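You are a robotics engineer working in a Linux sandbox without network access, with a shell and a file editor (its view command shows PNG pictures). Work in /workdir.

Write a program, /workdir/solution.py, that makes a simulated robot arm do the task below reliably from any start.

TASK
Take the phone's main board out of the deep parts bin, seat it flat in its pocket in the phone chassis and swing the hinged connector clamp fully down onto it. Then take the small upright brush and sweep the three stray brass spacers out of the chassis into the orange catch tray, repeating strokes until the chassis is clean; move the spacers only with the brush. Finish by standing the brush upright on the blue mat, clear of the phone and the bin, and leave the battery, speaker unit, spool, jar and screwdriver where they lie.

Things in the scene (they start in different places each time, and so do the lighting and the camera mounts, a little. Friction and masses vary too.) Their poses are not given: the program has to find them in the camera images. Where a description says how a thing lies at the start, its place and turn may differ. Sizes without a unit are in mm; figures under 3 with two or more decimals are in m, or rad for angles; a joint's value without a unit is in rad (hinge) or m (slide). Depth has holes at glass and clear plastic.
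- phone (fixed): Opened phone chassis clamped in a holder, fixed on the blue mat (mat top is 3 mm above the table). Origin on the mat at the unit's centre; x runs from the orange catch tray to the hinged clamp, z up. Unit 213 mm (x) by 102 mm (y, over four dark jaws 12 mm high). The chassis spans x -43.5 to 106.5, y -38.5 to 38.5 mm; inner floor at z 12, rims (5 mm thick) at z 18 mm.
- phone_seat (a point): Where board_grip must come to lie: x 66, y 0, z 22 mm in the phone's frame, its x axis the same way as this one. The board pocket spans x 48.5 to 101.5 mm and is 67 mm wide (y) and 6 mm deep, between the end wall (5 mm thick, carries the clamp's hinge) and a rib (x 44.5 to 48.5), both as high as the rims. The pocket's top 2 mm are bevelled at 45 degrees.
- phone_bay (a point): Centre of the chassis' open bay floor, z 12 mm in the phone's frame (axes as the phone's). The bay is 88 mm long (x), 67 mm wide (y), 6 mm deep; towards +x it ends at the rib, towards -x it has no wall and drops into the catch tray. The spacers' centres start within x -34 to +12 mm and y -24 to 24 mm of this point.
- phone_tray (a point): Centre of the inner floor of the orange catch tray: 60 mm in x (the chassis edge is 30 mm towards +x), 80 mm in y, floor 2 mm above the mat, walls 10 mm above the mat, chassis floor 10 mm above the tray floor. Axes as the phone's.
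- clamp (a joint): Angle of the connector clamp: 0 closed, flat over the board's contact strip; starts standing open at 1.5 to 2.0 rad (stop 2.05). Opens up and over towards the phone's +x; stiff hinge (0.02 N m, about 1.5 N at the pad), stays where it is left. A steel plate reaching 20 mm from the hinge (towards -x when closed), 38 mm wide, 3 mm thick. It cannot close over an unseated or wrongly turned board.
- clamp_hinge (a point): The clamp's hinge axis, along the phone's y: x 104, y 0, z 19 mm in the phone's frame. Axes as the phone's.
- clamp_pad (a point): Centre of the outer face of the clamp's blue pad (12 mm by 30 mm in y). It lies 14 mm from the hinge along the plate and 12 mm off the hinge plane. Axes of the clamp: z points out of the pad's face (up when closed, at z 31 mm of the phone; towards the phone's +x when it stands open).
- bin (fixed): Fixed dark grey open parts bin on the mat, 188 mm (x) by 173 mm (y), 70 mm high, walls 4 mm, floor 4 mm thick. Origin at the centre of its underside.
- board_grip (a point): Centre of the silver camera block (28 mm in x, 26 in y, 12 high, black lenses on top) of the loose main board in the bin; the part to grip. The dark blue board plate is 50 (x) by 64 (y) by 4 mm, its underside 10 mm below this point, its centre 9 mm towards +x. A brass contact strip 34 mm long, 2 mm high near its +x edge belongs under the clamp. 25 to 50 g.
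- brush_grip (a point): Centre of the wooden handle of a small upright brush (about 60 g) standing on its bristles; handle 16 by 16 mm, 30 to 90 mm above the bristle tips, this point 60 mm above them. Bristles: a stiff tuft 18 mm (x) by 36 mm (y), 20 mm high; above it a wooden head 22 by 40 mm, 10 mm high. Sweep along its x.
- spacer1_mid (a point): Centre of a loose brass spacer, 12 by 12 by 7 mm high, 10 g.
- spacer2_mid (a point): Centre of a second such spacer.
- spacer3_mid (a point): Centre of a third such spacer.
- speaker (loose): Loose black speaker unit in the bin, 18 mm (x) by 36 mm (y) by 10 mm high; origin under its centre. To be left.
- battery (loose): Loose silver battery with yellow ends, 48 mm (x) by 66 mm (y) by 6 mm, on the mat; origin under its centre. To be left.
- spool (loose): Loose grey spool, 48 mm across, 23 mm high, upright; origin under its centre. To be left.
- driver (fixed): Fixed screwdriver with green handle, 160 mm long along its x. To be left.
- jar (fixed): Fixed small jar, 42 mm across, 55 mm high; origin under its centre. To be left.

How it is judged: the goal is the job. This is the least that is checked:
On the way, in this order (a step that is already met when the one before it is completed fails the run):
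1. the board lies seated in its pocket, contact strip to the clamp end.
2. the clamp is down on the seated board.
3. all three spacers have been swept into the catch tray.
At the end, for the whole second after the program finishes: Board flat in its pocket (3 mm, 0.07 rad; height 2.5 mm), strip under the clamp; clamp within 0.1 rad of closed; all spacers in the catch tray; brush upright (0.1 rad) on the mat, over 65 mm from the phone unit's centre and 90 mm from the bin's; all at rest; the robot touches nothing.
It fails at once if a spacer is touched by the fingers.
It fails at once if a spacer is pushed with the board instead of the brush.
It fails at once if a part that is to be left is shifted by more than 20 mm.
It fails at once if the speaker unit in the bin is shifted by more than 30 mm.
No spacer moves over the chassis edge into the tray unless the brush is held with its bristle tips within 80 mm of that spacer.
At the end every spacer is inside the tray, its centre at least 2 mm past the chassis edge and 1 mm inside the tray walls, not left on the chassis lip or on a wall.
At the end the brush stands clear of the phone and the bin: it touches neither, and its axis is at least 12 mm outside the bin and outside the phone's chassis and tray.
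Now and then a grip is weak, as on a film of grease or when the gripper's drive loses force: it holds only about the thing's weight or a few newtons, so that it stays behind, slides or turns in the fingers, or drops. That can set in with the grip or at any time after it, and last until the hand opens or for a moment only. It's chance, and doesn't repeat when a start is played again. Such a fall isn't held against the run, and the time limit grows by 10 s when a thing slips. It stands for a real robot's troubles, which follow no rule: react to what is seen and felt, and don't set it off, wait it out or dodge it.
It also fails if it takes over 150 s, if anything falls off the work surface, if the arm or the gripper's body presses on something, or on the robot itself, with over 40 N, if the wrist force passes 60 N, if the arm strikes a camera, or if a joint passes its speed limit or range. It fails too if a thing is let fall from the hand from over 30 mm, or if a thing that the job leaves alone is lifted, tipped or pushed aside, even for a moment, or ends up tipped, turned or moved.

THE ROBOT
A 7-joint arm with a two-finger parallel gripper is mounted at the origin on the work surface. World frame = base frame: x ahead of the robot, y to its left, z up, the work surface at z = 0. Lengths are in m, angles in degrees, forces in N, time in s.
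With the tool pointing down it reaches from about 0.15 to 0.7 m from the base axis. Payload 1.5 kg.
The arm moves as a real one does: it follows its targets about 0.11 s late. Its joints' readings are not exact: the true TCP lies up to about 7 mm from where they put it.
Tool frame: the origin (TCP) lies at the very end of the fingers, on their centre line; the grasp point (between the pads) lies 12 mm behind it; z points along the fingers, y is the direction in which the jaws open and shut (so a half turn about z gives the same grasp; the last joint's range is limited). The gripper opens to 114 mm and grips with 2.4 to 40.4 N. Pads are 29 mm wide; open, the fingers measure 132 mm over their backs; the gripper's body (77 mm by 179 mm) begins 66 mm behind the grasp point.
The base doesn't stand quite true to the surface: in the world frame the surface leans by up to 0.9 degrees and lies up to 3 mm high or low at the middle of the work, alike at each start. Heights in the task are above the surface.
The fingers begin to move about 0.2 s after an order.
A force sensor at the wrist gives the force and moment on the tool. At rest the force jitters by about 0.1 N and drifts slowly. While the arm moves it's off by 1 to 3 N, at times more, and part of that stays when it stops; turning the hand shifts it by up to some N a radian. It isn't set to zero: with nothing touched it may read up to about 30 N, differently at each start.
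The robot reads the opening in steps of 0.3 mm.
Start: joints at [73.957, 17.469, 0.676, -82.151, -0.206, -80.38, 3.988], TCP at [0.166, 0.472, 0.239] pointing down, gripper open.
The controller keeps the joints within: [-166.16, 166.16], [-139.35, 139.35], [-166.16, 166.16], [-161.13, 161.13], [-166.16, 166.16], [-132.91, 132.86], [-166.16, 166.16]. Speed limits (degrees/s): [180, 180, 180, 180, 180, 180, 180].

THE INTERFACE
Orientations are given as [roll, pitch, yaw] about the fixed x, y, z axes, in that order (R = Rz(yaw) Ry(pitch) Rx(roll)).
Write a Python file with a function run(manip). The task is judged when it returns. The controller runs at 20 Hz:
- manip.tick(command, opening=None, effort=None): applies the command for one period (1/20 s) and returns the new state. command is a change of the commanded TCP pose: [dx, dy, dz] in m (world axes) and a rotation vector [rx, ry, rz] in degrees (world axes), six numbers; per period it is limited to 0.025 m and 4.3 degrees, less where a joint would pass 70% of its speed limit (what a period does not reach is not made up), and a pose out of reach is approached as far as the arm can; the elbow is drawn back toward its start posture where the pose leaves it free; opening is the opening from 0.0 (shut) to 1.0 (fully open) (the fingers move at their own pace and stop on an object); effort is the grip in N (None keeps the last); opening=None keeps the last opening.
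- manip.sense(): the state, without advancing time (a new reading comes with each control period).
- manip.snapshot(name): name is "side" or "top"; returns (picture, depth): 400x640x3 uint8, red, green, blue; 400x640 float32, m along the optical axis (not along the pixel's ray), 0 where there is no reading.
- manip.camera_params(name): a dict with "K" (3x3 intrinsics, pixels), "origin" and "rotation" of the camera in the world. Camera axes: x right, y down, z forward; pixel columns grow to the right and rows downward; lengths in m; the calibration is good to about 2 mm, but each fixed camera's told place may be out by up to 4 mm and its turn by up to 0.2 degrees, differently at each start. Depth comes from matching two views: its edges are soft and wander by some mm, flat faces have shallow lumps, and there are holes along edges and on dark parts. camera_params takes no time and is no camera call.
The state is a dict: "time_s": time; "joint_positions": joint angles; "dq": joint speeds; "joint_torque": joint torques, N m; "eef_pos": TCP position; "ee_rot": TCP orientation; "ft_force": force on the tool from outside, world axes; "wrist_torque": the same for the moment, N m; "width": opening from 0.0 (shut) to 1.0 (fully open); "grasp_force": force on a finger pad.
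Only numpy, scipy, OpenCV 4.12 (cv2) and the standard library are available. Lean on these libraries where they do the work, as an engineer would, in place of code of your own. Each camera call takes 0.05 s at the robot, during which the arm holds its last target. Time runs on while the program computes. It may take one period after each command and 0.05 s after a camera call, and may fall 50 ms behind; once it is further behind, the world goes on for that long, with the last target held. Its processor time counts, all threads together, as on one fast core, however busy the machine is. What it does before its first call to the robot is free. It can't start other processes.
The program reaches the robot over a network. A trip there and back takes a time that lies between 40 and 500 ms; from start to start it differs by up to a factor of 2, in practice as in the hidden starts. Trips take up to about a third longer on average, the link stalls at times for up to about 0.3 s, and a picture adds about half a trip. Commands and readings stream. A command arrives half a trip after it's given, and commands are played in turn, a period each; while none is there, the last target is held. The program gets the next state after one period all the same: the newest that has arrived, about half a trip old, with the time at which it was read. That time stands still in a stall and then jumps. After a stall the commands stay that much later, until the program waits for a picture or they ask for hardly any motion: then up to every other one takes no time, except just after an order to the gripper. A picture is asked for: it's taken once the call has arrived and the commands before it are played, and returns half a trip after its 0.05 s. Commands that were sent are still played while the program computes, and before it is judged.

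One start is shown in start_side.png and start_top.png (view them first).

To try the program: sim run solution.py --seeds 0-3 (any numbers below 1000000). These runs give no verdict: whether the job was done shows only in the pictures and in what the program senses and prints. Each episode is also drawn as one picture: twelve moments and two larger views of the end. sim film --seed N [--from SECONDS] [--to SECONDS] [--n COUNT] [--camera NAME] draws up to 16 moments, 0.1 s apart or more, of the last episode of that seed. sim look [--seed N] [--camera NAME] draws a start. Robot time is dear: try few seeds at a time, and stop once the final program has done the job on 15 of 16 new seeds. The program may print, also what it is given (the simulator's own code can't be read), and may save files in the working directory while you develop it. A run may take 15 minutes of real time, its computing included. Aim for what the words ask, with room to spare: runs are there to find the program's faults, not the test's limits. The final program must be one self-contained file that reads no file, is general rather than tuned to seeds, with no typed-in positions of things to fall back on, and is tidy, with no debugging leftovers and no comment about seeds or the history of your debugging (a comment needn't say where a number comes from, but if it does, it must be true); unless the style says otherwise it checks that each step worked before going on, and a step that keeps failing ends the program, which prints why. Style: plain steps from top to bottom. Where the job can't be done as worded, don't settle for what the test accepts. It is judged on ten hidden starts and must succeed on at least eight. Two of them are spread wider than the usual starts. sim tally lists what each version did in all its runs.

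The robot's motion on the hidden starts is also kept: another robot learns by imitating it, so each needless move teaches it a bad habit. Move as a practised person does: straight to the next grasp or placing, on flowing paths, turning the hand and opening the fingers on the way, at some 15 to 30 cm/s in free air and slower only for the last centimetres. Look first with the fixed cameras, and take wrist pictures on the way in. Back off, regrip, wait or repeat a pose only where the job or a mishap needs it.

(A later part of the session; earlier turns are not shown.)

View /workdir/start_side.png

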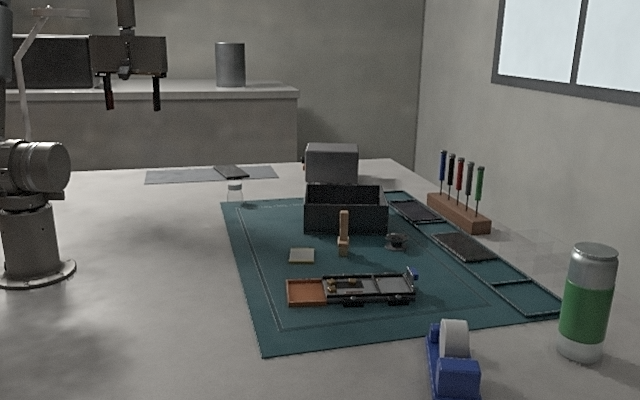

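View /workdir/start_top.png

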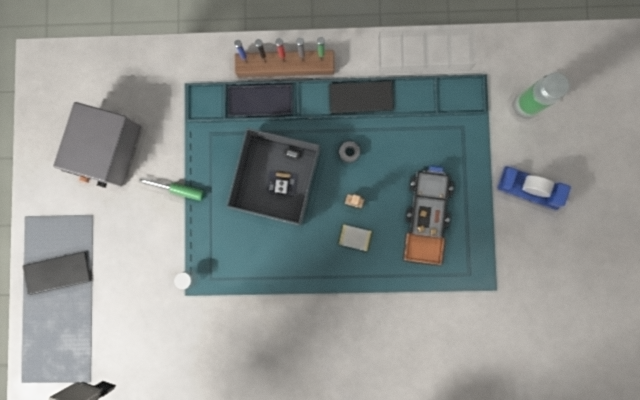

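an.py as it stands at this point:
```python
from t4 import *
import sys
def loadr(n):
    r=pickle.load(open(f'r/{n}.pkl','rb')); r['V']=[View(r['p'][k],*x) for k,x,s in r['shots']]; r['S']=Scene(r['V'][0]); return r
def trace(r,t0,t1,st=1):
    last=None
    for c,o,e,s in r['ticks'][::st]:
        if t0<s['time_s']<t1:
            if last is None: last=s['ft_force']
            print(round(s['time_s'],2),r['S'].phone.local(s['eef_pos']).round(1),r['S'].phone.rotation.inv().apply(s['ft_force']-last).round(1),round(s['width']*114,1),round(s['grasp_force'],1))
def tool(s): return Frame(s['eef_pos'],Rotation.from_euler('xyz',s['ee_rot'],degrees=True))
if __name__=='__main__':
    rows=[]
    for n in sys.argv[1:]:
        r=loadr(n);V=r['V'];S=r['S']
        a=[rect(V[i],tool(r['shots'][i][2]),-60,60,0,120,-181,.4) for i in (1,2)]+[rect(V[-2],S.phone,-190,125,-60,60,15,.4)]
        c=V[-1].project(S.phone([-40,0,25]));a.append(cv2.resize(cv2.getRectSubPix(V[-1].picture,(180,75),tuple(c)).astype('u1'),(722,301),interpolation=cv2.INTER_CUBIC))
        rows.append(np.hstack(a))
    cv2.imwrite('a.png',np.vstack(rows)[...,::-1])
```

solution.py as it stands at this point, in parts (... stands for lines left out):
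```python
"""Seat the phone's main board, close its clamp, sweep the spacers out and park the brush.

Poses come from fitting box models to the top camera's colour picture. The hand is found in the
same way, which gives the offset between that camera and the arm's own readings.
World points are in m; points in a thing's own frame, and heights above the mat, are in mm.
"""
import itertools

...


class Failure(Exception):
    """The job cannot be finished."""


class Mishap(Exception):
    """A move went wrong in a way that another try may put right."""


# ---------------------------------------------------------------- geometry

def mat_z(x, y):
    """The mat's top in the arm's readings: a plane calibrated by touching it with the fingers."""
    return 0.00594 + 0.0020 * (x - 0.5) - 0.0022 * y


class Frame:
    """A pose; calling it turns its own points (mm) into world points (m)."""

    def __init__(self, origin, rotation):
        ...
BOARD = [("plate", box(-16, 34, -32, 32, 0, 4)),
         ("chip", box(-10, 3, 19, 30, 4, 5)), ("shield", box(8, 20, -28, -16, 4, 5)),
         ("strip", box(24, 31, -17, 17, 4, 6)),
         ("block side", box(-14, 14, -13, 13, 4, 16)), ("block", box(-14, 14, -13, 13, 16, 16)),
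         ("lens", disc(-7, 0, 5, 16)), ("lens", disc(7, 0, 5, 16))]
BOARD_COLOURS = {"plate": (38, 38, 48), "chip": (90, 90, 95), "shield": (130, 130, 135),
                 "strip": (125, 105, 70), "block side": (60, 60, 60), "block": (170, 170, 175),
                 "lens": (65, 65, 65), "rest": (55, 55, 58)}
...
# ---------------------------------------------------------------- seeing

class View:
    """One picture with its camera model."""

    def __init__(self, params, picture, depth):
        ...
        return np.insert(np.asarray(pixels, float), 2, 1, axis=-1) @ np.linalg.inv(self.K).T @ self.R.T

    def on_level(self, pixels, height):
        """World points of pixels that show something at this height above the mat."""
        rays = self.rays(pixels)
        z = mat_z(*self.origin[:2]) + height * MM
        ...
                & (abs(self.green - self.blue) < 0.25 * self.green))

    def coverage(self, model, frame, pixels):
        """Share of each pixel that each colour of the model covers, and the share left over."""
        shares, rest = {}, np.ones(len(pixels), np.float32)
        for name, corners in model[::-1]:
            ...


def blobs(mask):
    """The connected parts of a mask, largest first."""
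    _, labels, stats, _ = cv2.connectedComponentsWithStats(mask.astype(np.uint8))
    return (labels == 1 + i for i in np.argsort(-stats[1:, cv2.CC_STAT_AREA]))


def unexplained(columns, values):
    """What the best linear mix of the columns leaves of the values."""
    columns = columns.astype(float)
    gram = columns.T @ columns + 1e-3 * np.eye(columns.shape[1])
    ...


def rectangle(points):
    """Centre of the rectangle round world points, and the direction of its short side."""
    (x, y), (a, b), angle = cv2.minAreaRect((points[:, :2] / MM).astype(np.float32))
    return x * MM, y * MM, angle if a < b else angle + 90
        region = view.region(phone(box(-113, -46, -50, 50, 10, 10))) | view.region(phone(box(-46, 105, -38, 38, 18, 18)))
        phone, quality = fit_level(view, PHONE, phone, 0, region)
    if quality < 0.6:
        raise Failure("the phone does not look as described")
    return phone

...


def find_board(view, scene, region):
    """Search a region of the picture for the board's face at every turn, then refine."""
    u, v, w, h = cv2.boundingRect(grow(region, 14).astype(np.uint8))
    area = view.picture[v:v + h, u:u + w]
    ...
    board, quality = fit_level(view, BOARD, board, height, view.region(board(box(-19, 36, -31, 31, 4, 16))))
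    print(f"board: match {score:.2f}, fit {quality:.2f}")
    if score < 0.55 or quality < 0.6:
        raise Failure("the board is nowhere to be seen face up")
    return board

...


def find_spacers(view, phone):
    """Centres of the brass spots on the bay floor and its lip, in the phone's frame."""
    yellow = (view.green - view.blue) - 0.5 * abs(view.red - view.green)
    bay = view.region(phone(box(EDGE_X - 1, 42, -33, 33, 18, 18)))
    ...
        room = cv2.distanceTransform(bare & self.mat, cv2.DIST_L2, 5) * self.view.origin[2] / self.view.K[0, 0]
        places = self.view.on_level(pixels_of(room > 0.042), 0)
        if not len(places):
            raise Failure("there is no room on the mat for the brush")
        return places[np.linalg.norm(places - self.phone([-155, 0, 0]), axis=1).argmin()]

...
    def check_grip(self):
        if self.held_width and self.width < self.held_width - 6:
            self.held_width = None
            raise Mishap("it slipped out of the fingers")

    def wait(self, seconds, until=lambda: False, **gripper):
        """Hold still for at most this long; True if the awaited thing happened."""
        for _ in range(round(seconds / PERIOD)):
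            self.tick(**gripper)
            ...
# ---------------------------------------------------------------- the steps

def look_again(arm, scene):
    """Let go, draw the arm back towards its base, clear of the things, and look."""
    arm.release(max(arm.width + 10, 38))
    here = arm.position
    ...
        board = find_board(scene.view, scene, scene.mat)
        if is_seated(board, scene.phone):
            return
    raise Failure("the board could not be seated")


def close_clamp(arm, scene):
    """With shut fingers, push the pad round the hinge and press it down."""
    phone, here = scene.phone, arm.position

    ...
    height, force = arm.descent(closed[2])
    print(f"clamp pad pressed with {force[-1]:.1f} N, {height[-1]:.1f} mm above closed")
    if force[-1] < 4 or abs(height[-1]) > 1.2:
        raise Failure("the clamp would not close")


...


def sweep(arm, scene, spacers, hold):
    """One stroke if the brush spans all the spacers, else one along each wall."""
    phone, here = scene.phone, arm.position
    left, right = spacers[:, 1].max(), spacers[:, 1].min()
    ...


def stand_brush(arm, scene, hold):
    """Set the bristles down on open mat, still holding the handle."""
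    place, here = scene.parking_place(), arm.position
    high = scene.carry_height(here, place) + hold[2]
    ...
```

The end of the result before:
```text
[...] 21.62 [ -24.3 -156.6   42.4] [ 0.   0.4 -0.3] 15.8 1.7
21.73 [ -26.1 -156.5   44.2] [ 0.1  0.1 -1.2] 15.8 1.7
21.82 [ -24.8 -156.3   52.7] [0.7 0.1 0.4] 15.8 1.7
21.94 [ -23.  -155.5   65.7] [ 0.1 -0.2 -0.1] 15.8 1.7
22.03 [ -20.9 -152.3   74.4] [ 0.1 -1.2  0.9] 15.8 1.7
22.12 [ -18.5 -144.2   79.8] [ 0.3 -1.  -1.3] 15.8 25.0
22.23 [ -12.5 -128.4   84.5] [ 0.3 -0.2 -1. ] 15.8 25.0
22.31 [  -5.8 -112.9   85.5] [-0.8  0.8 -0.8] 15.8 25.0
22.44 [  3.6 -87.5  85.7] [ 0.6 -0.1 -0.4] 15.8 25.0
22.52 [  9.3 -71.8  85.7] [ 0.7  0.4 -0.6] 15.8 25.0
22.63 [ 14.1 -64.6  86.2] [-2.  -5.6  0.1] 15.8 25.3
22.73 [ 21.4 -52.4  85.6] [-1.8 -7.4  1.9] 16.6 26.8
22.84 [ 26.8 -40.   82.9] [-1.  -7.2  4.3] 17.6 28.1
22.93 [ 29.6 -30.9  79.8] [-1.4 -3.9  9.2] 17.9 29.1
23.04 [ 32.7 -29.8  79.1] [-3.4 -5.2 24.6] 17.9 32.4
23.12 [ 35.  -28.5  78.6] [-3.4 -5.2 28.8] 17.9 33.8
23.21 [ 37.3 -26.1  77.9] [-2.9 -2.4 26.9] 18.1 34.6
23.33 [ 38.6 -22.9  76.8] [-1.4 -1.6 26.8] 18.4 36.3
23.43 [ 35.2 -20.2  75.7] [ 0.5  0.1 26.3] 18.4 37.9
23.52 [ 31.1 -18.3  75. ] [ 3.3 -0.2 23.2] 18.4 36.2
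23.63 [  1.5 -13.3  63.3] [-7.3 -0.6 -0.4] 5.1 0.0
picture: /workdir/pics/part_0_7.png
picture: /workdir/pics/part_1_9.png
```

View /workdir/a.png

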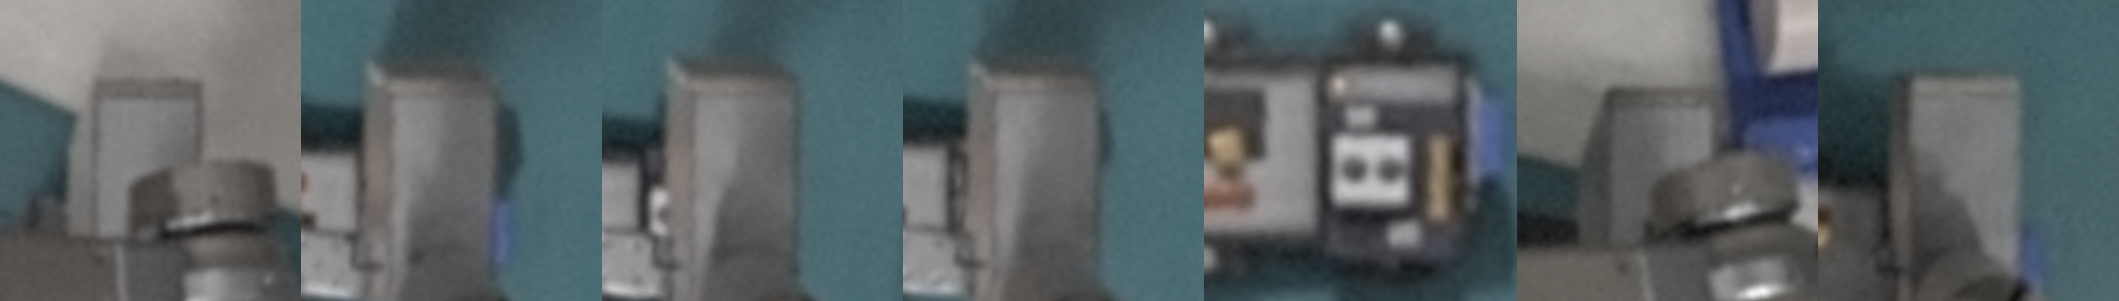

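View /workdir/pics/part_1_9.png

```bash
cd /workdir; python3 -c "
from an import *
np.set_printoptions(suppress=True)
for n,t0,ts in [(476703,14.2,[14.56,14.9,15.3,15.9]),(476703,29.3,[29.9,30.2]),(476703,32.2,[33.2,33.38]),(479512,13.1,[14,15.4]),(494396,12.6,[13.6,14.0]),(494396,16.55,[20.2])]:
  r=loadr(n);T=[s for *_,s in r['ticks']];t=np.array([s['time_s'] for s in T]);R=r['S'].phone.rotation.inv()
  g=lambda a,k:np.mean([s[k] for s in T[np.searchsorted(t,a)-2:np.searchsorted(t,a)+1]],0)
  for a in ts: print(n,a,R.apply(g(a,'ft_force')-g(t0,'ft_force')).round(2),(R.apply(g(a,'wrist_torque')-g(t0,'wrist_torque'))*1e3).round())
print(np.std([s['wrist_torque'] for s in T[:8]],0))
import glob
for f in glob.glob('r/*'):
  r=pickle.load(open(f,'rb'));T=r['ticks']
  print(f,[(round(s['time_s'],1),round(s['grasp_force'],1)) for c,o,e,s in T if (abs(s['width']*114-25.8)<.4 or abs(s['width']*114-15.9)<.4) and .1<s['grasp_force']<7][:30])
"
```

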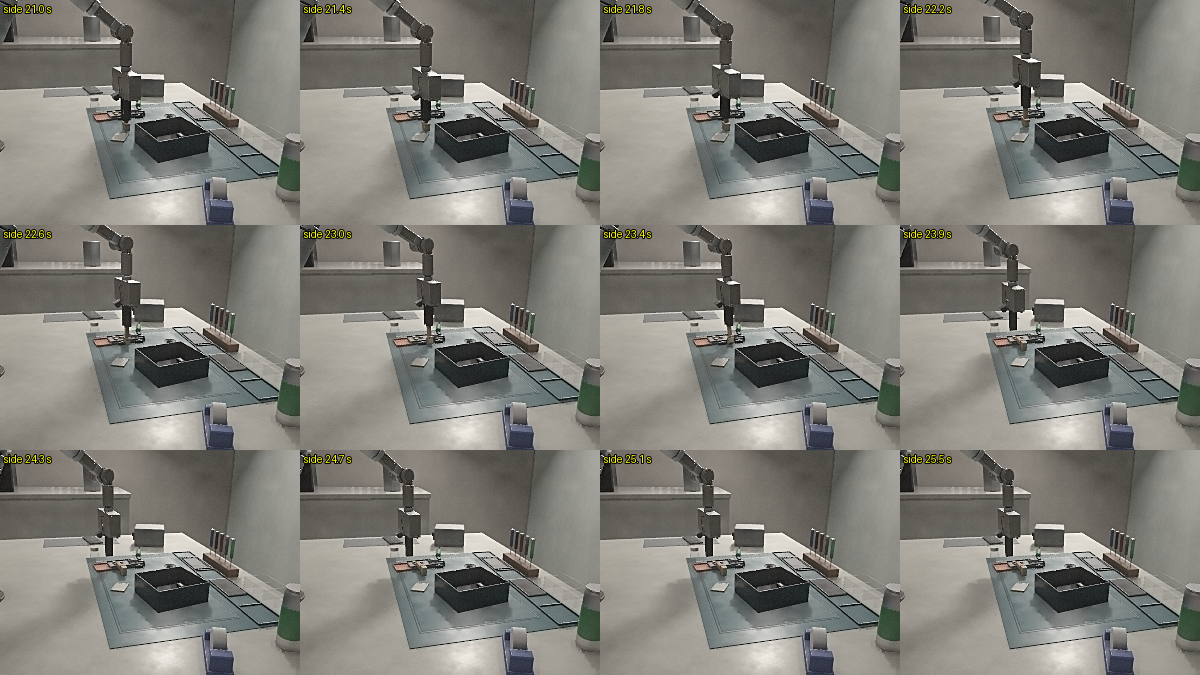

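```text
476703 14.56 [0.21 0.56 4.17] [-73.  27.   6.]
476703 14.9 [0.03 1.04 7.29] [-51.  41.   8.]
476703 15.3 [0.28 0.97 7.83] [-56.  39.  -1.]
476703 15.9 [0.61 3.09 9.73] [344. -80.  16.]
476703 29.9 [-0.3   0.11  3.37] [-98. -28.   7.]
476703 30.2 [-0.84  0.44  5.99] [-122.   66.    5.]
476703 33.2 [3.07 0.47 3.01] [ 116. -514.   -9.]
476703 33.38 [4.29 1.15 6.46] [ 235. -665.  -16.]
479512 14 [ 4.02 -0.17  0.33] [   6. -805.  -65.]
479512 15.4 [ 7.06 -0.35  1.22] [   26. -1422.   -98.]
494396 13.6 [-0.34  0.24  4.43] [121.  40. -29.]
494396 14.0 [-1.34  0.64  8.55] [208. 245. -13.]
494396 20.2 [-2.43  0.02  5.84] [-36. 582.   2.]
[0.0064587  0.00829087 0.00688668]
r/476703.pkl []
r/480186.pkl []
r/489208.pkl []
r/479512.pkl []
r/488370.pkl [(8.7, 0.2)]
r/510432.pkl []
r/494396.pkl [(14.3, 5.3), (14.4, 3.5), (14.4, 3.5), (14.5, 3.5), (14.5, 3.5), (14.6, 3.5), (14.6, 3.5), (14.7, 3.5), (14.7, 3.5), (14.8, 3.5), (14.8, 3.5)]
r/487598.pkl [(21.1, 2.8), (21.2, 1.8), (21.2, 1.8), (21.3, 1.7), (21.3, 1.7), (21.4, 1.7), (21.4, 1.7), (21.5, 1.7), (21.5, 1.7), (21.6, 1.7), (21.6, 1.7), (21.7, 1.7), (21.7, 1.7), (21.8, 1.7), (21.8, 1.7), (21.9, 1.7), (21.9, 1.7), (22.0, 1.7), (22.0, 1.7)]
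r/502479.pkl []
r/516427.pkl []
```

```bash
cd /workdir; cat > solution.py <<'E'
"""Seat the phone's main board, close its clamp, sweep the spacers out and park the brush.

Poses come from fitting box models to the top camera's colour picture. On its way in, the hand is
found in the same way, which gives the offset between that camera and the arm's own readings.
World points are in m; points in a thing's own frame, and heights above the mat, are in mm.
"""
import itertools

import cv2
import numpy as np
from scipy.optimize import least_squares
from scipy.spatial.transform import Rotation
from scipy.special import expit

cv2.setNumThreads(1)

MM = 1e-3
PERIOD = 0.05
START, START_YAW = (0.1657, 0.4717, 0.2385), 70.64  # the pose the controller holds at first
FULL_OPENING = 114.0
SENSOR_LEVER = 0.2  # from the wrist sensor down to the underside of a held board
FAST, BRISK, GENTLE, SLOW = 0.26, 0.16, 0.05, 0.015  # m/s
STROKE_SPEED = 0.11
TURN_SPEED = 60.0  # degrees/s
TOUCH, KNOCK = 4.0, 18.0  # N
TRIES = 5

TRAVEL = 112.0  # fingertip height that carries the board over the bin and the brush
BOARD_HOLD = 9.5  # fingertips above the board's underside
BRUSH_HOLD = 42.0  # fingertips above the bristle tips
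FLOOR = 12.0  # height of the chassis floor
SEAT_X = 66.0
EDGE_X = -43.5  # where the chassis drops into the tray


class Failure(Exception):
    """The job cannot be finished."""


class Mishap(Exception):
    """A move went wrong in a way that another try may put right."""


# ---------------------------------------------------------------- geometry

def mat_z(x, y):
    """The mat's top in the arm's readings: a plane calibrated by touching it with the fingers."""
    return 0.00594 + 0.0020 * (x - 0.5) - 0.0022 * y


class Frame:
    """A pose; calling it turns its own points (mm) into world points (m)."""

    def __init__(self, origin, rotation):
        self.origin, self.rotation = np.asarray(origin, float), rotation

    def __call__(self, points):
        return self.origin + self.rotation.apply(np.asarray(points, float) * MM)

    def local(self, points):
        return self.rotation.inv().apply(points - self.origin) / MM

    @property
    def yaw(self):
        return bearing(self.rotation.apply([1, 0, 0]))


def level_frame(x, y, yaw, height=0.0):
    return Frame(at_height((x, y), height), Rotation.from_euler("z", yaw, degrees=True))


def at_height(point, height):
    return np.array([point[0], point[1], mat_z(point[0], point[1]) + height * MM])


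def height_of(point):
    return (point[2] - mat_z(point[0], point[1])) / MM


def bearing(vector):
    return np.degrees(np.arctan2(vector[1], vector[0]))


def wrap(angle, period=360.0):
    return (angle + period / 2) % period - period / 2


def tool_rotation(yaw, tilt):
    """Fingers down, jaws across the yaw direction, the hand leaning towards it by tilt."""
    return Rotation.from_euler("xyz", [180, tilt, yaw], degrees=True)


def box(x0, x1, y0, y1, z0, z1):
    return np.array(list(itertools.product((x0, x1), (y0, y1), (z0, z1))), float)


def disc(x, y, radius, z):
    a = np.arange(8) * np.pi / 4
    return np.c_[x + radius * np.cos(a), y + radius * np.sin(a), np.full(8, z)]


# Models: convex parts from the bottom up; parts of the same name share a colour.
PHONE = [("tray wall", box(-106.5, -43.5, -43, 43, 0, 10)), ("tray", box(-103.5, -43.5, -40, 40, 10, 10)),
         ("rim", box(-43.5, 106.5, -38.5, 38.5, 0, 18)),
         ("bay", box(-43.5, 44.5, -33.5, 33.5, 15, 15)), ("pocket", box(48.5, 101.5, -33.5, 33.5, 15, 15)),
         ("foil", box(-25, 24.5, -4, 24, 12, 12)), ("cable", box(-9.5, 20, -24, -15.5, 12, 12))]
BOARD = [("plate", box(-16, 34, -32, 32, 0, 4)),
         ("chip", box(-10, 3, 19, 30, 4, 5)), ("shield", box(8, 20, -28, -16, 4, 5)),
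         ("strip", box(24, 31, -17, 17, 4, 6)),
         ("block side", box(-14, 14, -13, 13, 4, 16)), ("block", box(-14, 14, -13, 13, 16, 16)),
         ("lens", disc(-7, 0, 5, 16)), ("lens", disc(7, 0, 5, 16))]
BOARD_COLOURS = {"plate": (38, 38, 48), "chip": (90, 90, 95), "shield": (130, 130, 135),
                 "strip": (125, 105, 70), "block side": (60, 60, 60), "block": (170, 170, 175),
                 "lens": (65, 65, 65), "rest": (55, 55, 58)}
BRUSH = [("head", box(-9, 9, -18, 18, 0, 20)), ("head", box(-11, 11, -20, 20, 20, 30)),
         ("handle", box(-8, 8, -8, 8, 30, 90)), ("top", box(-8, 8, -8, 8, 90, 90))]
HAND = [("side", box(-21, 21, -90, 90, -181, -97)), ("cap", box(-21, 21, -90, 90, -181, -181)),
        ("top", box(-21, 21, -83, 83, -181, -181))]
HAND_END = box(-36, 36, 55, 106, -181, -181)  # round the end of the body that the wrist leaves in sight


# ---------------------------------------------------------------- seeing

class View:
    """One picture with its camera model."""

    def __init__(self, params, picture, depth):
        self.K, self.origin = np.asarray(params["K"]), np.asarray(params["origin"])
        self.R = Rotation.from_euler("xyz", params["rotation"], degrees=True).as_matrix()
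        self.picture = picture.astype(np.float32)
        self.red, self.green, self.blue = cv2.split(cv2.GaussianBlur(self.picture, (0, 0), 0.8))
        self.teal = ((np.minimum(self.green, self.blue) > 1.15 * self.red + 3)
                     & (abs(self.green - self.blue) < 0.25 * self.green))
        # Rough heights above the mat, from depth; holes count as low.
        z = depth * self.rays(np.moveaxis(np.indices(depth.shape)[::-1], 0, -1))[..., 2] / MM
        z = np.where(depth > 0, z - np.median(z[self.teal & (depth > 0)]), 0)
        self.heights = cv2.medianBlur(z.astype(np.float32), 3)

    def project(self, points):
        q = (points - self.origin) @ self.R @ self.K.T
        return q[..., :2] / q[..., 2:]

    def rays(self, pixels):
        return np.insert(np.asarray(pixels, float), 2, 1, axis=-1) @ (self.R @ np.linalg.inv(self.K)).T

    def on_level(self, pixels, height):
        """World points of pixels that show something at this height above the mat."""
        rays = self.rays(pixels)
        return self.origin + rays * (height - height_of(self.origin)) * MM / rays[..., 2:]

    def region(self, points):
        outline = cv2.convexHull(self.project(points).round().astype(np.int32))
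        return cv2.fillConvexPoly(np.zeros(self.teal.shape, np.uint8), outline, 1) > 0

    def coverage(self, model, frame, pixels):
        """Share of each pixel that each colour of the model covers, and the share left over."""
        shares, rest = {}, np.ones(len(pixels), np.float32)
        for name, corners in model[::-1]:
            hull = cv2.convexHull(self.project(frame(corners)).astype(np.float32))[:, 0]
            edges = np.roll(hull, -1, axis=0) - hull
            normals = np.c_[-edges[:, 1], edges[:, 0]] / np.linalg.norm(edges, axis=1, keepdims=True)
            inside = normals @ pixels.T - (normals * hull).sum(1, keepdims=True)
            share = expit(inside / 0.5).prod(0) * rest
            shares[name], rest = shares.get(name, 0) + share, rest - share
        return {**shares, "rest": rest}


def pixels_of(mask):
    return np.argwhere(mask)[:, ::-1].astype(np.float32)


def blobs(mask):
    """The connected parts of a mask, largest first."""
    _, labels, stats, _ = cv2.connectedComponentsWithStats(mask.astype(np.uint8))
    return (labels == 1 + i for i in np.argsort(-stats[1:, cv2.CC_STAT_AREA]))


def largest(mask, name):
    blob = next(blobs(mask), None)
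    if blob is None:
        raise Failure(f"the {name} is not in sight")
    return blob


def morph(mask, operation, size):
    return cv2.morphologyEx(mask.astype(np.uint8), operation, np.ones((size, size))) > 0


def rectangle(points):
    """Centre of the rectangle round world points, and the direction of its short side."""
    (x, y), (a, b), angle = cv2.minAreaRect((points[:, :2] / MM).astype(np.float32))
    return x * MM, y * MM, angle if a < b else angle + 90


def light_and_hue(colours, light_weight):
    return colours @ np.array([[light_weight] * 3, [1, -1, 0], [0, 1, -1]]).T


def unexplained(columns, values):
    """What the best linear mix of the columns leaves of the values."""
    columns = columns.astype(float)
    gram = columns.T @ columns + 1e-3 * np.eye(columns.shape[1])
    return columns @ np.linalg.solve(gram, columns.T @ values) - values


def refine(residual, start):
    def slope(x):
        return np.array([(residual(x + d) - residual(x - d)) / 0.6 for d in 0.3 * np.eye(len(x))]).T
    return least_squares(residual, start, slope, loss="soft_l1", f_scale=6, max_nfev=12, ftol=1e-4)


def fit_model(view, model, guess, region):
    """Slide and turn a model on its level to match; returns the share of the picture explained, and the pose."""
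    pixels, colours = pixels_of(region), light_and_hue(view.picture[region], 0.33)

    def frame(x):
        moved = at_height(guess.origin[:2] + x[:2] * MM, height_of(guess.origin))
        return Frame(moved, Rotation.from_euler("z", x[2], degrees=True) * guess.rotation)

    def residual(x):
        return unexplained(np.array(list(view.coverage(model, frame(x), pixels).values())).T, colours).ravel()

    best = refine(residual, np.zeros(3))
    return 1 - np.sum(best.fun ** 2) / np.sum((colours - colours.mean(0)) ** 2), frame(best.x)


def best_fit(view, model, guesses, region):
    return max((fit_model(view, model, guess, region) for guess in guesses), key=lambda fit: fit[0])[1]


class Scene:
    """The fixed things as the top camera sees them, and its latest clear view of the loose ones."""

    def __init__(self, view):
        self.view = view
        self.mat = view.region(view.on_level(pixels_of(largest(view.teal, "mat")), 0))
        tray = largest(self.mat & (view.red > 1.35 * view.green) & (view.green > 1.1 * view.blue), "tray")
        self.tray_redness = np.median(view.red[tray] / view.green[tray])
        self.phone = self.find_phone(tray)
        dark = self.mat & ~view.teal & (view.green < 1.1 * np.median(view.green[self.mat]))
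        self.bin = level_frame(*rectangle(view.on_level(pixels_of(largest(morph(dark, cv2.MORPH_OPEN, 9), "bin")), 55)))

    def find_phone(self, tray):
        """The tray gives the axis; the chassis lies at the end where the mat is covered."""
        view, covered = self.view, self.mat & ~self.view.teal
        x, y, yaw = rectangle(view.on_level(pixels_of(tray), 10))
        ends = [level_frame(*level_frame(x, y, a)([75, 0, 0])[:2], a) for a in (yaw, yaw + 180)]
        phone = max(ends, key=lambda end: covered[view.region(end(box(-40, 100, -35, 35, 12, 12)))].mean())
        for _ in range(2):
            region = (view.region(phone(box(-113, -46, -50, 50, 10, 10)))
                      | view.region(phone(box(-46, 105, -38, 38, 18, 18))))
            quality, phone = fit_model(view, PHONE, phone, region)
        if quality < 0.55:
            raise Failure("the phone does not look as described")
        return phone

    def find_board(self, region):
        """Search a region of the picture for the board's face at every turn, then refine."""
        view = self.view
        u, v, w, h = cv2.boundingRect(morph(region, cv2.MORPH_DILATE, 29).astype(np.uint8))
        patch = pixels_of(np.ones((29, 29))) - 14
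        matches = []
        for yaw in range(-180, 180, 12):
            sample = level_frame(*view.origin[:2], yaw)
            shares = view.coverage(BOARD, sample, patch + view.project(sample([9, 0, 12])))
            template = sum(np.outer(shares[name], colour) for name, colour in BOARD_COLOURS.items())
            scores = cv2.matchTemplate(view.picture[v:v + h, u:u + w], np.float32(template.reshape(29, 29, 3)),
                                       cv2.TM_CCOEFF_NORMED)
            _, score, _, corner = cv2.minMaxLoc(scores)
            matches.append((score, yaw, corner))
        score, yaw, corner = max(matches)
        pixel = np.add(corner, (u + 14, v + 14))
        ground = self.ground(view.on_level(pixel, 16))
        centre = level_frame(*view.on_level(pixel, ground + 12)[:2], yaw)
        board = level_frame(*centre([-9, 0, 0])[:2], yaw, ground)
        quality, board = fit_model(view, BOARD, board, view.region(board(box(-19, 36, -31, 31, 4, 16))))
        if score < 0.5 or quality < 0.55:
            raise Failure("the board is nowhere to be seen face up")
        return board

    def find_brush(self):
        """The brush's pose, standing or lying: origin at the bristle tips, z along the handle."""
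        view = self.view
        wood = ((view.red > 1.08 * view.green) & (view.red < 0.9 * self.tray_redness * view.green)
                & (view.green > 1.12 * view.blue) & (view.red > 50) & morph(self.mat, cv2.MORPH_DILATE, 21))
        wood = morph(wood, cv2.MORPH_OPEN, 5)
        for blob in blobs(wood):
            tall = blob & (view.heights > 50)
            if tall.sum() > 10 and blob.sum() > 60 and view.heights[blob].max() < 125:
                top = view.on_level(pixels_of(tall).mean(0), 70)
                blob &= view.region(level_frame(*top[:2], 0)(disc(0, 0, 32, 40)))
                x, y, yaw = rectangle(view.on_level(pixels_of(blob), 40))
                guesses = [level_frame(x, y, yaw + turn, self.ground(top)) for turn in (-25, 0, 25)]
                return best_fit(view, BRUSH, guesses, morph(blob, cv2.MORPH_DILATE, 7))
        blob = largest(wood, "brush")
        if blob.sum() < 150:
            raise Failure("the brush is not in sight")
        x, y, across = rectangle(view.on_level(pixels_of(blob), 15))
        guesses = []
        for yaw, (roll, half) in itertools.product((across - 90, across + 90), ((0, 11), (90, 20))):
            line = level_frame(x, y, yaw)  # it rests on its head and on the end of its handle
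            head, end = self.ground(line([-15, 0, 0])) + half, self.ground(line([42, 0, 0])) + 8
            slope = (head - end) / 60
            rotation = Rotation.from_euler("zyz", [roll, 90 + np.degrees(np.arcsin(slope)), yaw], degrees=True)
            guesses.append(Frame(line([-45, 0, head + 30 * slope]), rotation))
        return best_fit(view, BRUSH[:3], guesses, morph(blob, cv2.MORPH_DILATE, 9))

    def find_spacers(self, view):
        """Centres of the brass spots on the bay floor and its lip, in the phone's frame."""
        yellow = (view.green - view.blue) - 0.5 * abs(view.red - view.green)
        bay = view.region(self.phone(box(EDGE_X - 1, 42, -33, 33, 18, 18)))
        least = np.median(yellow[bay]) + 0.045 * np.percentile(view.green[bay], 75)
        peaks = bay & (view.heights < 40) & (yellow > least) & (yellow == cv2.dilate(yellow, np.ones((5, 5))))
        return self.phone.local(view.on_level(pixels_of(peaks), 18))[:, :2]

    def hand_offset(self, view, tool):
        """Where this view shows the hand, less where the arm reads it."""
        wrist = morph(view.heights > height_of(tool.origin) + 210, cv2.MORPH_DILATE, 5)
        region = view.region(tool(HAND_END)) & ~wrist
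        pixels, colours = pixels_of(region), light_and_hue(view.picture[region], 0.15)
        behind = light_and_hue(cv2.GaussianBlur(self.view.picture, (0, 0), 0.5)[region], 0.15)
        ramp = np.c_[np.ones(len(pixels)), (pixels - pixels.mean(0)) / 15]  # lets the shading vary

        def residual(x):
            shares = view.coverage(HAND, Frame(tool.origin + np.r_[x, 0] * MM, tool.rotation), pixels)
            hand, rest = shares["top"] + 0.88 * shares["cap"] + 0.8 * shares["side"], shares["rest"]
            own = [hand[:, None] * ramp, np.c_[hand, rest], np.c_[hand, rest]]
            return np.concatenate([unexplained(np.c_[own[c], (rest * behind[:, c])[:, None] * ramp], colours[:, c])
                                   for c in range(3)])

        start = min(itertools.product(np.arange(-12., 13, 3), repeat=2), key=lambda x: abs(residual(x)).sum())
        offset = refine(residual, start).x
        if abs(offset).max() > 14:
            raise Failure("the camera does not show the hand where the arm reads it")
        return np.r_[offset, 0] * MM

    def sighting_place(self, start, goal, yaw):
        """A point near the way to goal where the hand's end is right under the camera, against bare mat."""
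        view = self.view
        clutter = ~view.teal * np.where(view.green > np.median(view.green[self.mat]), 1.0, 0.3)
        rotation = tool_rotation(yaw, 0)
        ends = itertools.product(np.arange(-60, 41, 20), np.arange(90, 231, 20))
        places = [at_height(view.origin - rotation.apply([-x * MM, y * MM, 0]), TRAVEL + 10) for x, y in ends]
        return min(places, key=lambda place: np.linalg.norm(place - start) + np.linalg.norm(goal - place)
                   + 0.8 * clutter[view.region(Frame(place, rotation)(HAND_END))].mean())

    def parking_place(self):
        """Open mat just beyond the tray, from where the arm leaves the phone in sight."""
        bare = morph(self.view.teal, cv2.MORPH_CLOSE, 3) & self.mat
        room = cv2.distanceTransform(np.uint8(bare), cv2.DIST_L2, 5) * self.view.origin[2] / self.view.K[0, 0]
        if room.max() < 0.042:
            raise Failure("there is no room on the mat for the brush")
        places = self.view.on_level(pixels_of(room >= 0.042), 0)
        return at_height(places[np.linalg.norm(places - self.phone([-155, 0, 0]), axis=1).argmin()], 0)

    def ground(self, point):
        """Height of what a loose thing at this point rests on; in the pocket, half way up the rim."""
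        x, y, _ = self.phone.local(point)
        if -106.5 < x < 110 and abs(y) < 42:
            return 2.0 if x < EDGE_X else FLOOR if x < 44.5 else FLOOR + 3
        return 4.0 if self.from_bin(point) < 0 else 0.0

    def from_bin(self, points):
        """Distance outside the bin's walls, in mm."""
        return abs(self.bin.local(points)[..., :2]).max(-1) - 90

    def bin_between(self, start, goal):
        return self.from_bin(np.linspace(start, goal, 20)).min() < 32


# ---------------------------------------------------------------- moving

class Arm:
    """Streams smooth paths and watches the forces. Points are given as the top camera sees them."""

    def __init__(self, manip):
        self.manip = manip
        self.state = manip.sense()
        self.pose = np.array([*START, START_YAW, 0.0])  # commanded x, y, z, yaw, tilt
        self.offset = np.zeros(3)
        self.loads = []
        self.free_load = np.zeros(6)
        self.held = None  # width of what is held
        self.firm = None  # pad force below which the grip counts as weak, while that is watched

    @property
    def target(self):
        return self.pose[:3] + self.offset

    @property
    def reading(self):
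        return self.state["eef_pos"] + self.offset

    @property
    def width(self):
        return self.state["width"] * FULL_OPENING

    @property
    def load(self):
        """Force and moment from outside, beyond what the sensor has lately read in free motion."""
        return np.median(self.loads[-3:], axis=0) - self.free_load

    def tick(self, pose=None, opening=None, effort=None):
        pose = self.pose if pose is None else pose
        turn = tool_rotation(*pose[3:]) * tool_rotation(*self.pose[3:]).inv()
        step, self.pose = np.r_[pose[:3] - self.pose[:3], turn.as_rotvec(degrees=True)], pose
        self.state = self.manip.tick(step, None if opening is None else opening / FULL_OPENING, effort)
        self.loads.append(np.r_[self.state["ft_force"], self.state["wrist_torque"]])

    def wait(self, seconds, until=lambda: False, **gripper):
        """Hold still for at most this long; True if the awaited thing happened."""
        for _ in range(round(seconds / PERIOD)):
            self.tick(**gripper)
            if until():
                return True
        return False

    def move(self, *legs, yaw=None, tilt=None, opening=None, until=lambda: False):
        """Flow through legs (point, speed) with rounded corners, turning and opening along the widest leg.

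        True if the awaited thing happened, which ends the move there.
        """
        points = np.array([self.target] + [point for point, _ in legs]) - self.offset
        steps = np.diff(points, axis=0)
        times = np.maximum(np.linalg.norm(steps, axis=1) / [speed for _, speed in legs], 1e-3)
        turn = np.array([0 if yaw is None else yaw - self.pose[3], 0 if tilt is None else tilt - self.pose[4]])
        main = np.linalg.norm(steps[:, :2], axis=1).argmax()
        times[main] = max(times[main], np.linalg.norm(turn) / TURN_SPEED)
        corners = np.c_[points, self.pose[3:] + np.outer(np.arange(len(points)) > main, turn)]
        knots = np.r_[0, np.cumsum(times)]
        window = np.hanning(12)[1:-1]
        clock = np.arange(2 - len(window), knots[-1] / PERIOD + len(window)) * PERIOD
        path = [np.convolve(np.interp(clock, knots, axis), window / window.sum(), "valid") for axis in corners.T]
        for i, pose in enumerate(np.transpose(path)):
            step = pose - self.pose
            self.tick(pose, opening if i * PERIOD >= knots[main] else None)
            self.free_load = np.median(self.loads[-40:], axis=0)
            if until():
                return True
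            if np.linalg.norm(self.load[:3]) > KNOCK:
                raise Mishap("the hand ran into something")
            trouble = self.grip_trouble()
            if trouble:
                for share in (0.75, 0.5, 0.25):
                    self.tick(self.pose + share * step)
                raise Mishap(trouble)
        return False

    def grip_trouble(self):
        if self.held and self.width < self.held - 6:
            self.held = self.firm = None
            return "it slipped out of the fingers"
        if self.firm and self.state["grasp_force"] < self.firm:
            self.firm = None
            return "the grip went weak"
        return None

    def press(self, *legs, **turn):
        """Move down until something pushes back; returns how far above the path's end (mm), or None."""
        def above():
            return (self.reading[2] - legs[-1][0][2]) / MM

        def touching():
            return above() < 15 and self.load[2] > TOUCH

        return above() if self.move(*legs, until=touching, **turn) or self.wait(1.8, touching) else None

    def grip(self, thing, width, effort):
        """Close on a thing of this width; returns where the fingertips are from its origin (mm, hand's heading)."""
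        self.wait(2.5, lambda: self.width < width + 1.5, opening=0, effort=effort)
        hold = Frame(thing.origin, Rotation.from_euler("z", self.pose[3], degrees=True)).local(self.reading)
        firm = self.wait(0.8, lambda: self.state["grasp_force"] > 0.7 * effort)
        if abs(self.width - width) > 3 or not firm:
            raise Mishap(f"the fingers closed to {self.width:.0f} mm with {self.state['grasp_force']:.0f} N")
        self.held, self.firm = width, 0.4 * effort
        return hold * [1, 0, 1]  # the jaws centre it sideways

    def release(self):
        """Open, easing off any push, and wait until the fingers have let go."""
        self.held = self.firm = None
        before, eased = self.width, self.pose.copy()
        if self.load[2] > 0.5 * TOUCH:
            eased[2] = np.clip(self.state["eef_pos"][2] + MM, eased[2], eased[2] + 20 * MM)
        if 5 < before < 33:
            self.tick(eased, opening=38)
            self.wait(1.5, lambda: self.width > before + 1)

    def look(self):
        view = View(self.manip.camera_params("top"), *self.manip.snapshot("top"))
        self.state = self.manip.sense()
        if np.linalg.norm(self.reading - self.target) > 8 * MM:  # a command was out of reach
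            _, tilt, yaw = self.state["ee_rot"]
            self.pose = np.r_[self.state["eef_pos"], yaw, tilt]
        return view


# ---------------------------------------------------------------- the steps

def sight_hand(arm, scene, board):
    """On the way to the board, measure the offset between the camera and the arm."""
    yaw = np.clip(board.yaw, -15, 15)
    place = scene.sighting_place(arm.target, board([0, 0, TRAVEL]), yaw)
    near = place + 0.02 * (arm.target - place) / np.linalg.norm(arm.target - place)
    arm.move((near, FAST), (place, GENTLE), yaw=yaw, opening=42)
    arm.wait(0.4)
    view = arm.look()
    tool = Frame(arm.state["eef_pos"], Rotation.from_euler("xyz", arm.state["ee_rot"], degrees=True))
    arm.offset = scene.hand_offset(view, tool)
    print("the camera shows the hand", (arm.offset[:2] / MM).round(1), "mm from its reading")


def stand_back(arm, scene):
    """Let go, draw the arm back towards its base, clear of the things, and look."""
    arm.release()
    here = arm.target
    back = here * min(0.28 / np.linalg.norm(here[:2]), 0.9)
    arm.move((at_height(here, TRAVEL + 10), BRISK), (at_height(back, TRAVEL + 20), FAST),
             yaw=np.clip(arm.pose[3], -60, 60), tilt=0)
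    scene.view = arm.look()


def put_back(arm, gripped_at):
    """Lower what is still held to where it was picked up, if the hand has not left there yet."""
    if not arm.held or np.linalg.norm((arm.target - gripped_at)[:2]) > 25 * MM:
        return False
    arm.firm = None
    arm.move((gripped_at + [0, 0, 6 * MM], 2 * GENTLE), (gripped_at, SLOW))
    return True


def pick_board(arm, board):
    if abs(board.yaw - bearing(board.origin)) > 155:
        raise Failure("the board lies turned further than the wrist can follow")
    arm.move((board([0, 0, TRAVEL]), FAST), (board([0, 0, 30]), BRISK), (board([0, 0, BOARD_HOLD + 5]), GENTLE),
             (board([0, 0, BOARD_HOLD]), 0.012), yaw=board.yaw, opening=42)
    return arm.grip(board, width=26, effort=20)


def seat_board(arm, scene, hold):
    """Carry the board to its pocket and press it in; True if it was felt to reach the floor."""
    phone, gripped_at, nudge = scene.phone, arm.target, np.zeros(3)

    def over_seat(height, back=0.0):
        return phone(hold + nudge + [SEAT_X - back, 0, height])

    def left_behind():
        if np.linalg.norm((arm.target - gripped_at)[:2]) > 15 * MM:
            arm.firm = None  # from here on, the pocket is the best place to set it down
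        return arm.firm is None

    # It comes down a little short of the seat, to pass the standing clamp.
    try:
        rise = [(gripped_at + [0, 0, 5 * MM], GENTLE), (at_height(gripped_at, TRAVEL), BRISK)]
        above = arm.press(*rise, (at_height(over_seat(0, 4), TRAVEL), FAST), (over_seat(42, 4), BRISK),
                          (over_seat(24), GENTLE), (over_seat(FLOOR - 1.5), SLOW), yaw=phone.yaw)
    except Mishap:
        put_back(arm, gripped_at)
        raise
    for _ in range(3):
        if above is None or not 4.5 < above < 9.5:
            break
        # It stands on a rim: the moment at the wrist tells on which.
        force, moment = phone.rotation.inv().apply(arm.load.reshape(2, 3))
        contact = np.array([-moment[1] - SENSOR_LEVER * force[0], moment[0] - SENSOR_LEVER * force[1]]) / force[2] / MM
        side = (contact + hold[:2] - [9, 0]) / [25, 32]
        nudge[:2] -= np.sign(side) * (abs(side) > 0.7) * [2.0, 3.0]
        print("the board met a rim; shifting it by", nudge[:2], "mm")
        above = arm.press((at_height(arm.target, 22 + hold[2]), GENTLE), (over_seat(22), SLOW),
                          (over_seat(FLOOR - 1.5), SLOW))
    return above is not None and abs(above - 1.5) < 1.2


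def is_seated(scene, board):
    x, y, _ = scene.phone.local(board.origin)
    turn = wrap(board.yaw - scene.phone.yaw)
    print(f"the board lies {x - SEAT_X:.1f} mm, {y:.1f} mm and {turn:.1f} degrees from its seat")
    return abs(x - SEAT_X) < 2.6 and abs(y) < 2.6 and abs(turn) < 4


def fit_board(arm, scene, board):
    for _ in range(TRIES):
        try:
            # Feel alone only vouches for a board that was picked from a flat floor.
            if seat_board(arm, scene, pick_board(arm, board)) and height_of(board.origin) < 5:
                arm.release()
                return
            print("board: not felt to be seated")
        except Mishap as mishap:
            print("board:", mishap)
        stand_back(arm, scene)
        board = scene.find_board(scene.mat)
        if is_seated(scene, board):
            return
    raise Failure("the board could not be seated")


def close_clamp(arm, scene):
    """With shut fingers, push the pad round the hinge and press it down."""
    phone, here = scene.phone, arm.target

    def edge(x, z):
        """The fingertips' centre when their leading edge is at (x, z) from the hinge."""
        return phone([104 + x + 14.5, 0, 19 + z])

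    def on_pad(angle):
        along = 17 - 1.5 * angle
        return edge(12 * np.sin(angle) - along * np.cos(angle), 12 * np.cos(angle) + along * np.sin(angle))

    arc = [(on_pad(angle), 0.04) for angle in np.linspace(1.8, 0.3, 9)]
    arm.move((at_height(here, max(50, height_of(here))), 2 * GENTLE), (edge(28, 33), 0.2), (edge(28, 11), 0.08),
             *arc, (on_pad(0) - [0, 0, 2 * MM], SLOW), yaw=phone.yaw, opening=0)
    pressed = arm.wait(3.0, lambda: arm.load[2] > 0.8 * TOUCH and abs(arm.reading[2] - on_pad(0)[2]) < 0.9 * MM)
    gap = (arm.reading[2] - on_pad(0)[2]) / MM
    print(f"the clamp's pad is {gap:.1f} mm from closed, pressed with {arm.load[2]:.1f} N")
    if not pressed:
        arm.move((at_height(arm.target, TRAVEL), BRISK))
        raise Failure("the clamp would not close")


def pick_brush(arm, brush):
    here, reach = arm.target, bearing(brush.origin)
    arm.move((here + [0, 0, 4 * MM], GENTLE), (at_height(here, max(TRAVEL - 5, height_of(here))), 0.2),
             (brush([0, 0, TRAVEL]), FAST), (brush([0, 0, BRUSH_HOLD + 12]), BRISK), (brush([0, 0, BRUSH_HOLD]), 0.04),
             yaw=reach + wrap(brush.yaw - reach, 180), opening=38)
    return arm.grip(brush, width=16, effort=16)


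def sweep(arm, scene, spacers, hold):
    """One stroke if the brush spans all the spacers, else one along each wall."""
    phone, here = scene.phone, arm.target
    left, right = spacers[:, 1].max(), spacers[:, 1].min()
    lanes = [np.clip((left + right) / 2, -12.5, 12.5)] if left - right < 22 else [12.5, -12.5]
    if phone.local(here)[1] < 0:
        lanes.reverse()
    behind = min(spacers[:, 0].max() + 25, 33.5)

    def tips(x, y, z):
        return phone(hold + [x, y, z])

    # The first lift is long enough for the fingers to come clear of a brush that stays behind.
    high = 85 if scene.bin_between(here, tips(behind, 0, 0)) else 75
    way_in = [(here + [0, 0, 4 * MM], GENTLE), (at_height(here, high + hold[2]), BRISK),
              (tips(behind, lanes[0], high), 0.22)]
    for lane in lanes:
        stroke = [(tips(behind, lane, 23), 0.13), (tips(behind, lane, FLOOR + 3), 0.022),
                  (tips(EDGE_X - 8, lane, FLOOR + 3), STROKE_SPEED)]
        if arm.move(*way_in, *stroke, yaw=phone.yaw, until=lambda: arm.load[2] > 1.8 * TOUCH):
            raise Mishap("the bristles came down too early")
        way_in = [(tips(EDGE_X - 8, lane, 32), STROKE_SPEED), (tips(behind, -lane, 32), 0.18)]


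def park_brush(arm, scene, hold, high=45):
    """Set the bristles down on open mat, still holding the handle."""
    place, here = scene.parking_place(), arm.target
    level = hold[2] + (85 if scene.bin_between(here, place) else high)
    arm.move((at_height(here, level), BRISK), (at_height(place, level), 0.2),
             (at_height(place, hold[2] + 8), 2 * GENTLE), (at_height(place, hold[2]), SLOW))


def use_brush(arm, scene, brush, spacers):
    """Sweep until the bay looks clean from the parking place, and leave the brush standing there."""
    hold = pick_brush(arm, brush)
    gripped_at = arm.target
    try:
        for _ in range(TRIES):
            if len(spacers):
                sweep(arm, scene, spacers, hold)
            park_brush(arm, scene, hold)
            spacers = scene.find_spacers(arm.look())
            print(len(spacers), "spacers are left in the chassis")
            if not len(spacers):
                return
    except Mishap as mishap:
        print("brush:", mishap)
        arm.firm = None
        if not put_back(arm, gripped_at) and arm.held:
            park_brush(arm, scene, hold, high=75)


def right_brush(arm, scene, brush):
    """Take a fallen brush with the hand leaning over its handle, swing it upright and set it down."""
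    axis, reach = brush.rotation.apply([0, 0, 1]), bearing(brush.origin)
    yaw = reach + wrap(bearing(axis) - reach, 180)
    way = np.sign(np.cos(np.radians(yaw - bearing(axis))))
    lean = 30 * way
    upright = lean - way * np.degrees(np.arccos(axis[2]))
    handle = brush([0, 0, 62])
    handle = at_height(handle, max(height_of(handle) - 4, scene.ground(handle) + 10))
    arm.move((at_height(handle, TRAVEL + 10), FAST), (handle + [0, 0, 12 * MM], BRISK), (handle, SLOW),
             yaw=yaw, tilt=lean, opening=36)
    hold = arm.grip(brush, width=16, effort=25)
    gripped_at, place = arm.target, scene.parking_place()
    # Upright, the hand lies far over: let it point across the arm's reach, its body away from the bin.
    heading = bearing(place) + 90 * way * np.sign(wrap(bearing(scene.bin.origin) - bearing(place)))
    hold = Rotation.from_euler("yz", [upright - lean, heading], degrees=True).apply(hold) * MM
    try:
        arm.press((at_height(gripped_at, 135), BRISK), (place + hold + [0, 0, 75 * MM], BRISK),
                  (place + hold + [0, 0, 10 * MM], 2 * GENTLE), (place + hold - [0, 0, 4 * MM], SLOW),
                  yaw=heading, tilt=upright)
    except Mishap:
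        put_back(arm, gripped_at)
        raise


def is_upright(brush):
    return brush.rotation.apply([0, 0, 1])[2] > 0.9


def is_parked(scene, brush):
    x, y, _ = scene.phone.local(brush.origin)
    u, v = scene.view.project(brush.origin).round().astype(int)
    return (is_upright(brush) and scene.mat[v, u] and scene.from_bin(brush.origin) > 25
            and (abs(x) > 106.5 + 22 or abs(y) > 51 + 22))


def clean_chassis(arm, scene):
    brush, spacers = scene.find_brush(), scene.find_spacers(scene.view)
    if not len(spacers):
        raise Failure("no spacers are to be seen in the chassis")
    for _ in range(TRIES + 1):
        try:
            if is_upright(brush):
                use_brush(arm, scene, brush, spacers)
            else:
                print("brush: it has fallen over")
                right_brush(arm, scene, brush)
        except Mishap as mishap:
            print("brush:", mishap)
        stand_back(arm, scene)
        brush, spacers = scene.find_brush(), scene.find_spacers(scene.view)
        if is_parked(scene, brush) and not len(spacers):
            return
    raise Failure("the chassis could not be swept clean and the brush parked")


def check_phone(scene):
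    view, phone = scene.view, scene.phone
    if not is_seated(scene, scene.find_board(view.region(phone(box(60, 90, -15, 15, 20, 20))))):
        raise Failure("the board has left its seat")
    pad = view.region(phone(box(87, 93, -10, 10, 31, 31)))
    if np.median(view.blue[pad] / view.red[pad]) < 1.25:
        raise Failure("the clamp's blue pad is not down over the board")


def run(manip):
    try:
        arm = Arm(manip)
        scene = Scene(arm.look())
        board = scene.find_board(scene.view.region(scene.bin(box(-90, 90, -90, 90, 0, 0))))
        sight_hand(arm, scene, board)
        fit_board(arm, scene, board)
        close_clamp(arm, scene)
        clean_chassis(arm, scene)
        check_phone(scene)
        print("done: board seated, clamp down, chassis clean, brush parked")
    except (Failure, Mishap) as reason:
        print("stopped:", reason)
E
python3 - <<'E'
s=open('/workdir/solution.py').read()
def rep(a,b):
    global s
    assert s.count(a)==1,(a,s.count(a)); s=s.replace(a,b)
rep('''    def left_behind():
        if np.linalg.norm((arm.target - gripped_at)[:2]) > 15 * MM:
            arm.firm = None  # from here on, the pocket is the best place to set it down
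        return arm.firm is None

    # It comes down a little short of the seat, to pass the standing clamp.
    try:
        rise = [(gripped_at + [0, 0, 5 * MM], GENTLE), (at_height(gripped_at, TRAVEL), BRISK)]
        above = arm.press(*rise, (at_height(over_seat(0, 4), TRAVEL), FAST), (over_seat(42, 4), BRISK),
                          (over_seat(24), GENTLE), (over_seat(FLOOR - 1.5), SLOW), yaw=phone.yaw)
    except Mishap:
        put_back(arm, gripped_at)
        raise
''','''    def way_down():
        """It comes down a little short of the seat, to pass the standing clamp."""
        return [(over_seat(42, 4), BRISK), (over_seat(24), GENTLE), (over_seat(FLOOR - 1.5), SLOW)]

    overhead = at_height(over_seat(0, 4), TRAVEL)
    try:
        above = arm.press((gripped_at + [0, 0, 5 * MM], GENTLE), (at_height(gripped_at, TRAVEL), BRISK),
                          (overhead, FAST), *way_down(), yaw=phone.yaw)
    except WeakGrip as mishap:
        if put_back(arm, gripped_at):
            raise
        print("board:", mishap, "on the way; the pocket is the best place to set it down")
        rest = [leg for leg in [(overhead, BRISK), *way_down()] if leg[0][2] < arm.target[2] + 10 * MM]
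        above = arm.press(*rest, yaw=phone.yaw)
''')
rep('''# ---------------------------------------------------------------- geometry''','''class WeakGrip(Mishap):
    """The pads have lost most of their force, but the thing is still between them."""


# ---------------------------------------------------------------- geometry''')
rep("raise Mishap(trouble)","raise trouble")
rep('return "it slipped out of the fingers"','return Mishap("it slipped out of the fingers")')
rep('return "the grip went weak"','return WeakGrip("the grip went weak")')
rep('''    arm.firm = None
    arm.move((gripped_at''','''    arm.firm = None
    arm.move((gripped_at''')
open('/workdir/solution.py','w').write(s)
E
cat > t6.py <<'E'
from an import *
import glob
def allv():
    yield from starts()
for V in allv():
    t=time.time();S=Scene(V);b=S.find_board(V.region(S.bin(box(-90,90,-90,90,0,0))));t1=time.time();p=S.sighting_place(np.array(START),b([0,0,112]),np.clip(b.yaw,-15,15));t2=time.time();br=S.find_brush();
    print(round(t1-t,2),round(t2-t1,2),round(time.time()-t2,2),b.origin.round(3),round(b.yaw),p.round(3),V.origin[:2].round(3),br.origin.round(4),round(br.yaw),is_upright(br),len(S.find_spacers(V)),round(S.tray_redness,2))
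for f in glob.glob('r/*'):
    r=loadr(f[2:-4]);S=r['S'];S.view=r['V'][-2]
    try: br=S.find_brush();print(f,is_upright(br),is_parked(S,br),len(S.find_spacers(S.view)));check_phone(S)
    except Failure as e: print(f,e)
E
python3 t6.py
```

```text
0.19 0.01 0.06 [0.47  0.171 0.01 ] -43 [0.52  0.125 0.128] [0.516 0.033] [0.6011 0.0206 0.0061] -18 True 3 1.5
0.2 0.01 0.08 [0.621 0.193 0.01 ] 37 [0.454 0.264 0.127] [0.494 0.037] [ 0.6321 -0.0156  0.0062] 134 True 3 1.56
0.21 0.01 0.06 [ 0.58  -0.211  0.011] -21 [0.45  0.169 0.127] [0.48  0.047] [0.5614 0.0152 0.006 ] -167 True 3 1.6
0.2 0.01 0.06 [0.615 0.173 0.01 ] -11 [0.505 0.255 0.127] [0.489 0.065] [0.4774 0.0622 0.0058] 28 True 3 1.59
0.22 0.01 0.06 [ 0.449 -0.109  0.01 ] -7 [0.454 0.145 0.128] [0.502 0.048] [0.573 0.028 0.006] 27 True 3 1.6
0.18 0.01 0.05 [0.494 0.166 0.01 ] -6 [0.446 0.269 0.127] [0.48  0.034] [0.603  0.0016 0.0061] 37 True 3 1.66
0.2 0.01 0.06 [ 0.559 -0.235  0.011] -15 [0.453 0.162 0.127] [0.488 0.059] [0.49   0.0501 0.0058] -174 True 3 1.65
0.18 0.01 0.05 [ 0.497 -0.227  0.01 ] -24 [0.461 0.136 0.128] [0.477 0.038] [ 0.4986 -0.0839  0.0061] 112 True 3 1.56
0.17 0.01 0.06 [ 0.578 -0.12   0.01 ] -27 [0.458 0.167 0.127] [0.488 0.046] [0.4939 0.0639 0.0058] -171 True 3 1.63
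0.2 0.01 0.07 [0.582 0.123 0.01 ] -32 [0.486 0.198 0.127] [0.51  0.057] [ 0.4257 -0.0208  0.0058] 133 True 3 1.56
r/476703.pkl True True 3
r/476703.pkl the board is nowhere to be seen face up
r/480186.pkl True True 0
the board lies -0.8 mm, 1.1 mm and 0.3 degrees from its seat
r/489208.pkl True True 0
the board lies -1.2 mm, 0.9 mm and 1.0 degrees from its seat
r/479512.pkl True True 0
the board lies 1.2 mm, -0.7 mm and 0.1 degrees from its seat
r/488370.pkl True True 0
the board lies -0.1 mm, -0.7 mm and 1.1 degrees from its seat
r/510432.pkl True True 0
the board lies -1.4 mm, 0.9 mm and 0.1 degrees from its seat
r/494396.pkl True True 0
the board lies 0.8 mm, 0.7 mm and 0.8 degrees from its seat
r/487598.pkl True True 2
r/487598.pkl the board is nowhere to be seen face up
r/502479.pkl True True 0
the board lies -0.9 mm, 0.8 mm and 0.8 degrees from its seat
r/516427.pkl True True 0
the board lies -1.7 mm, -0.4 mm and -0.2 degrees from its seat
```

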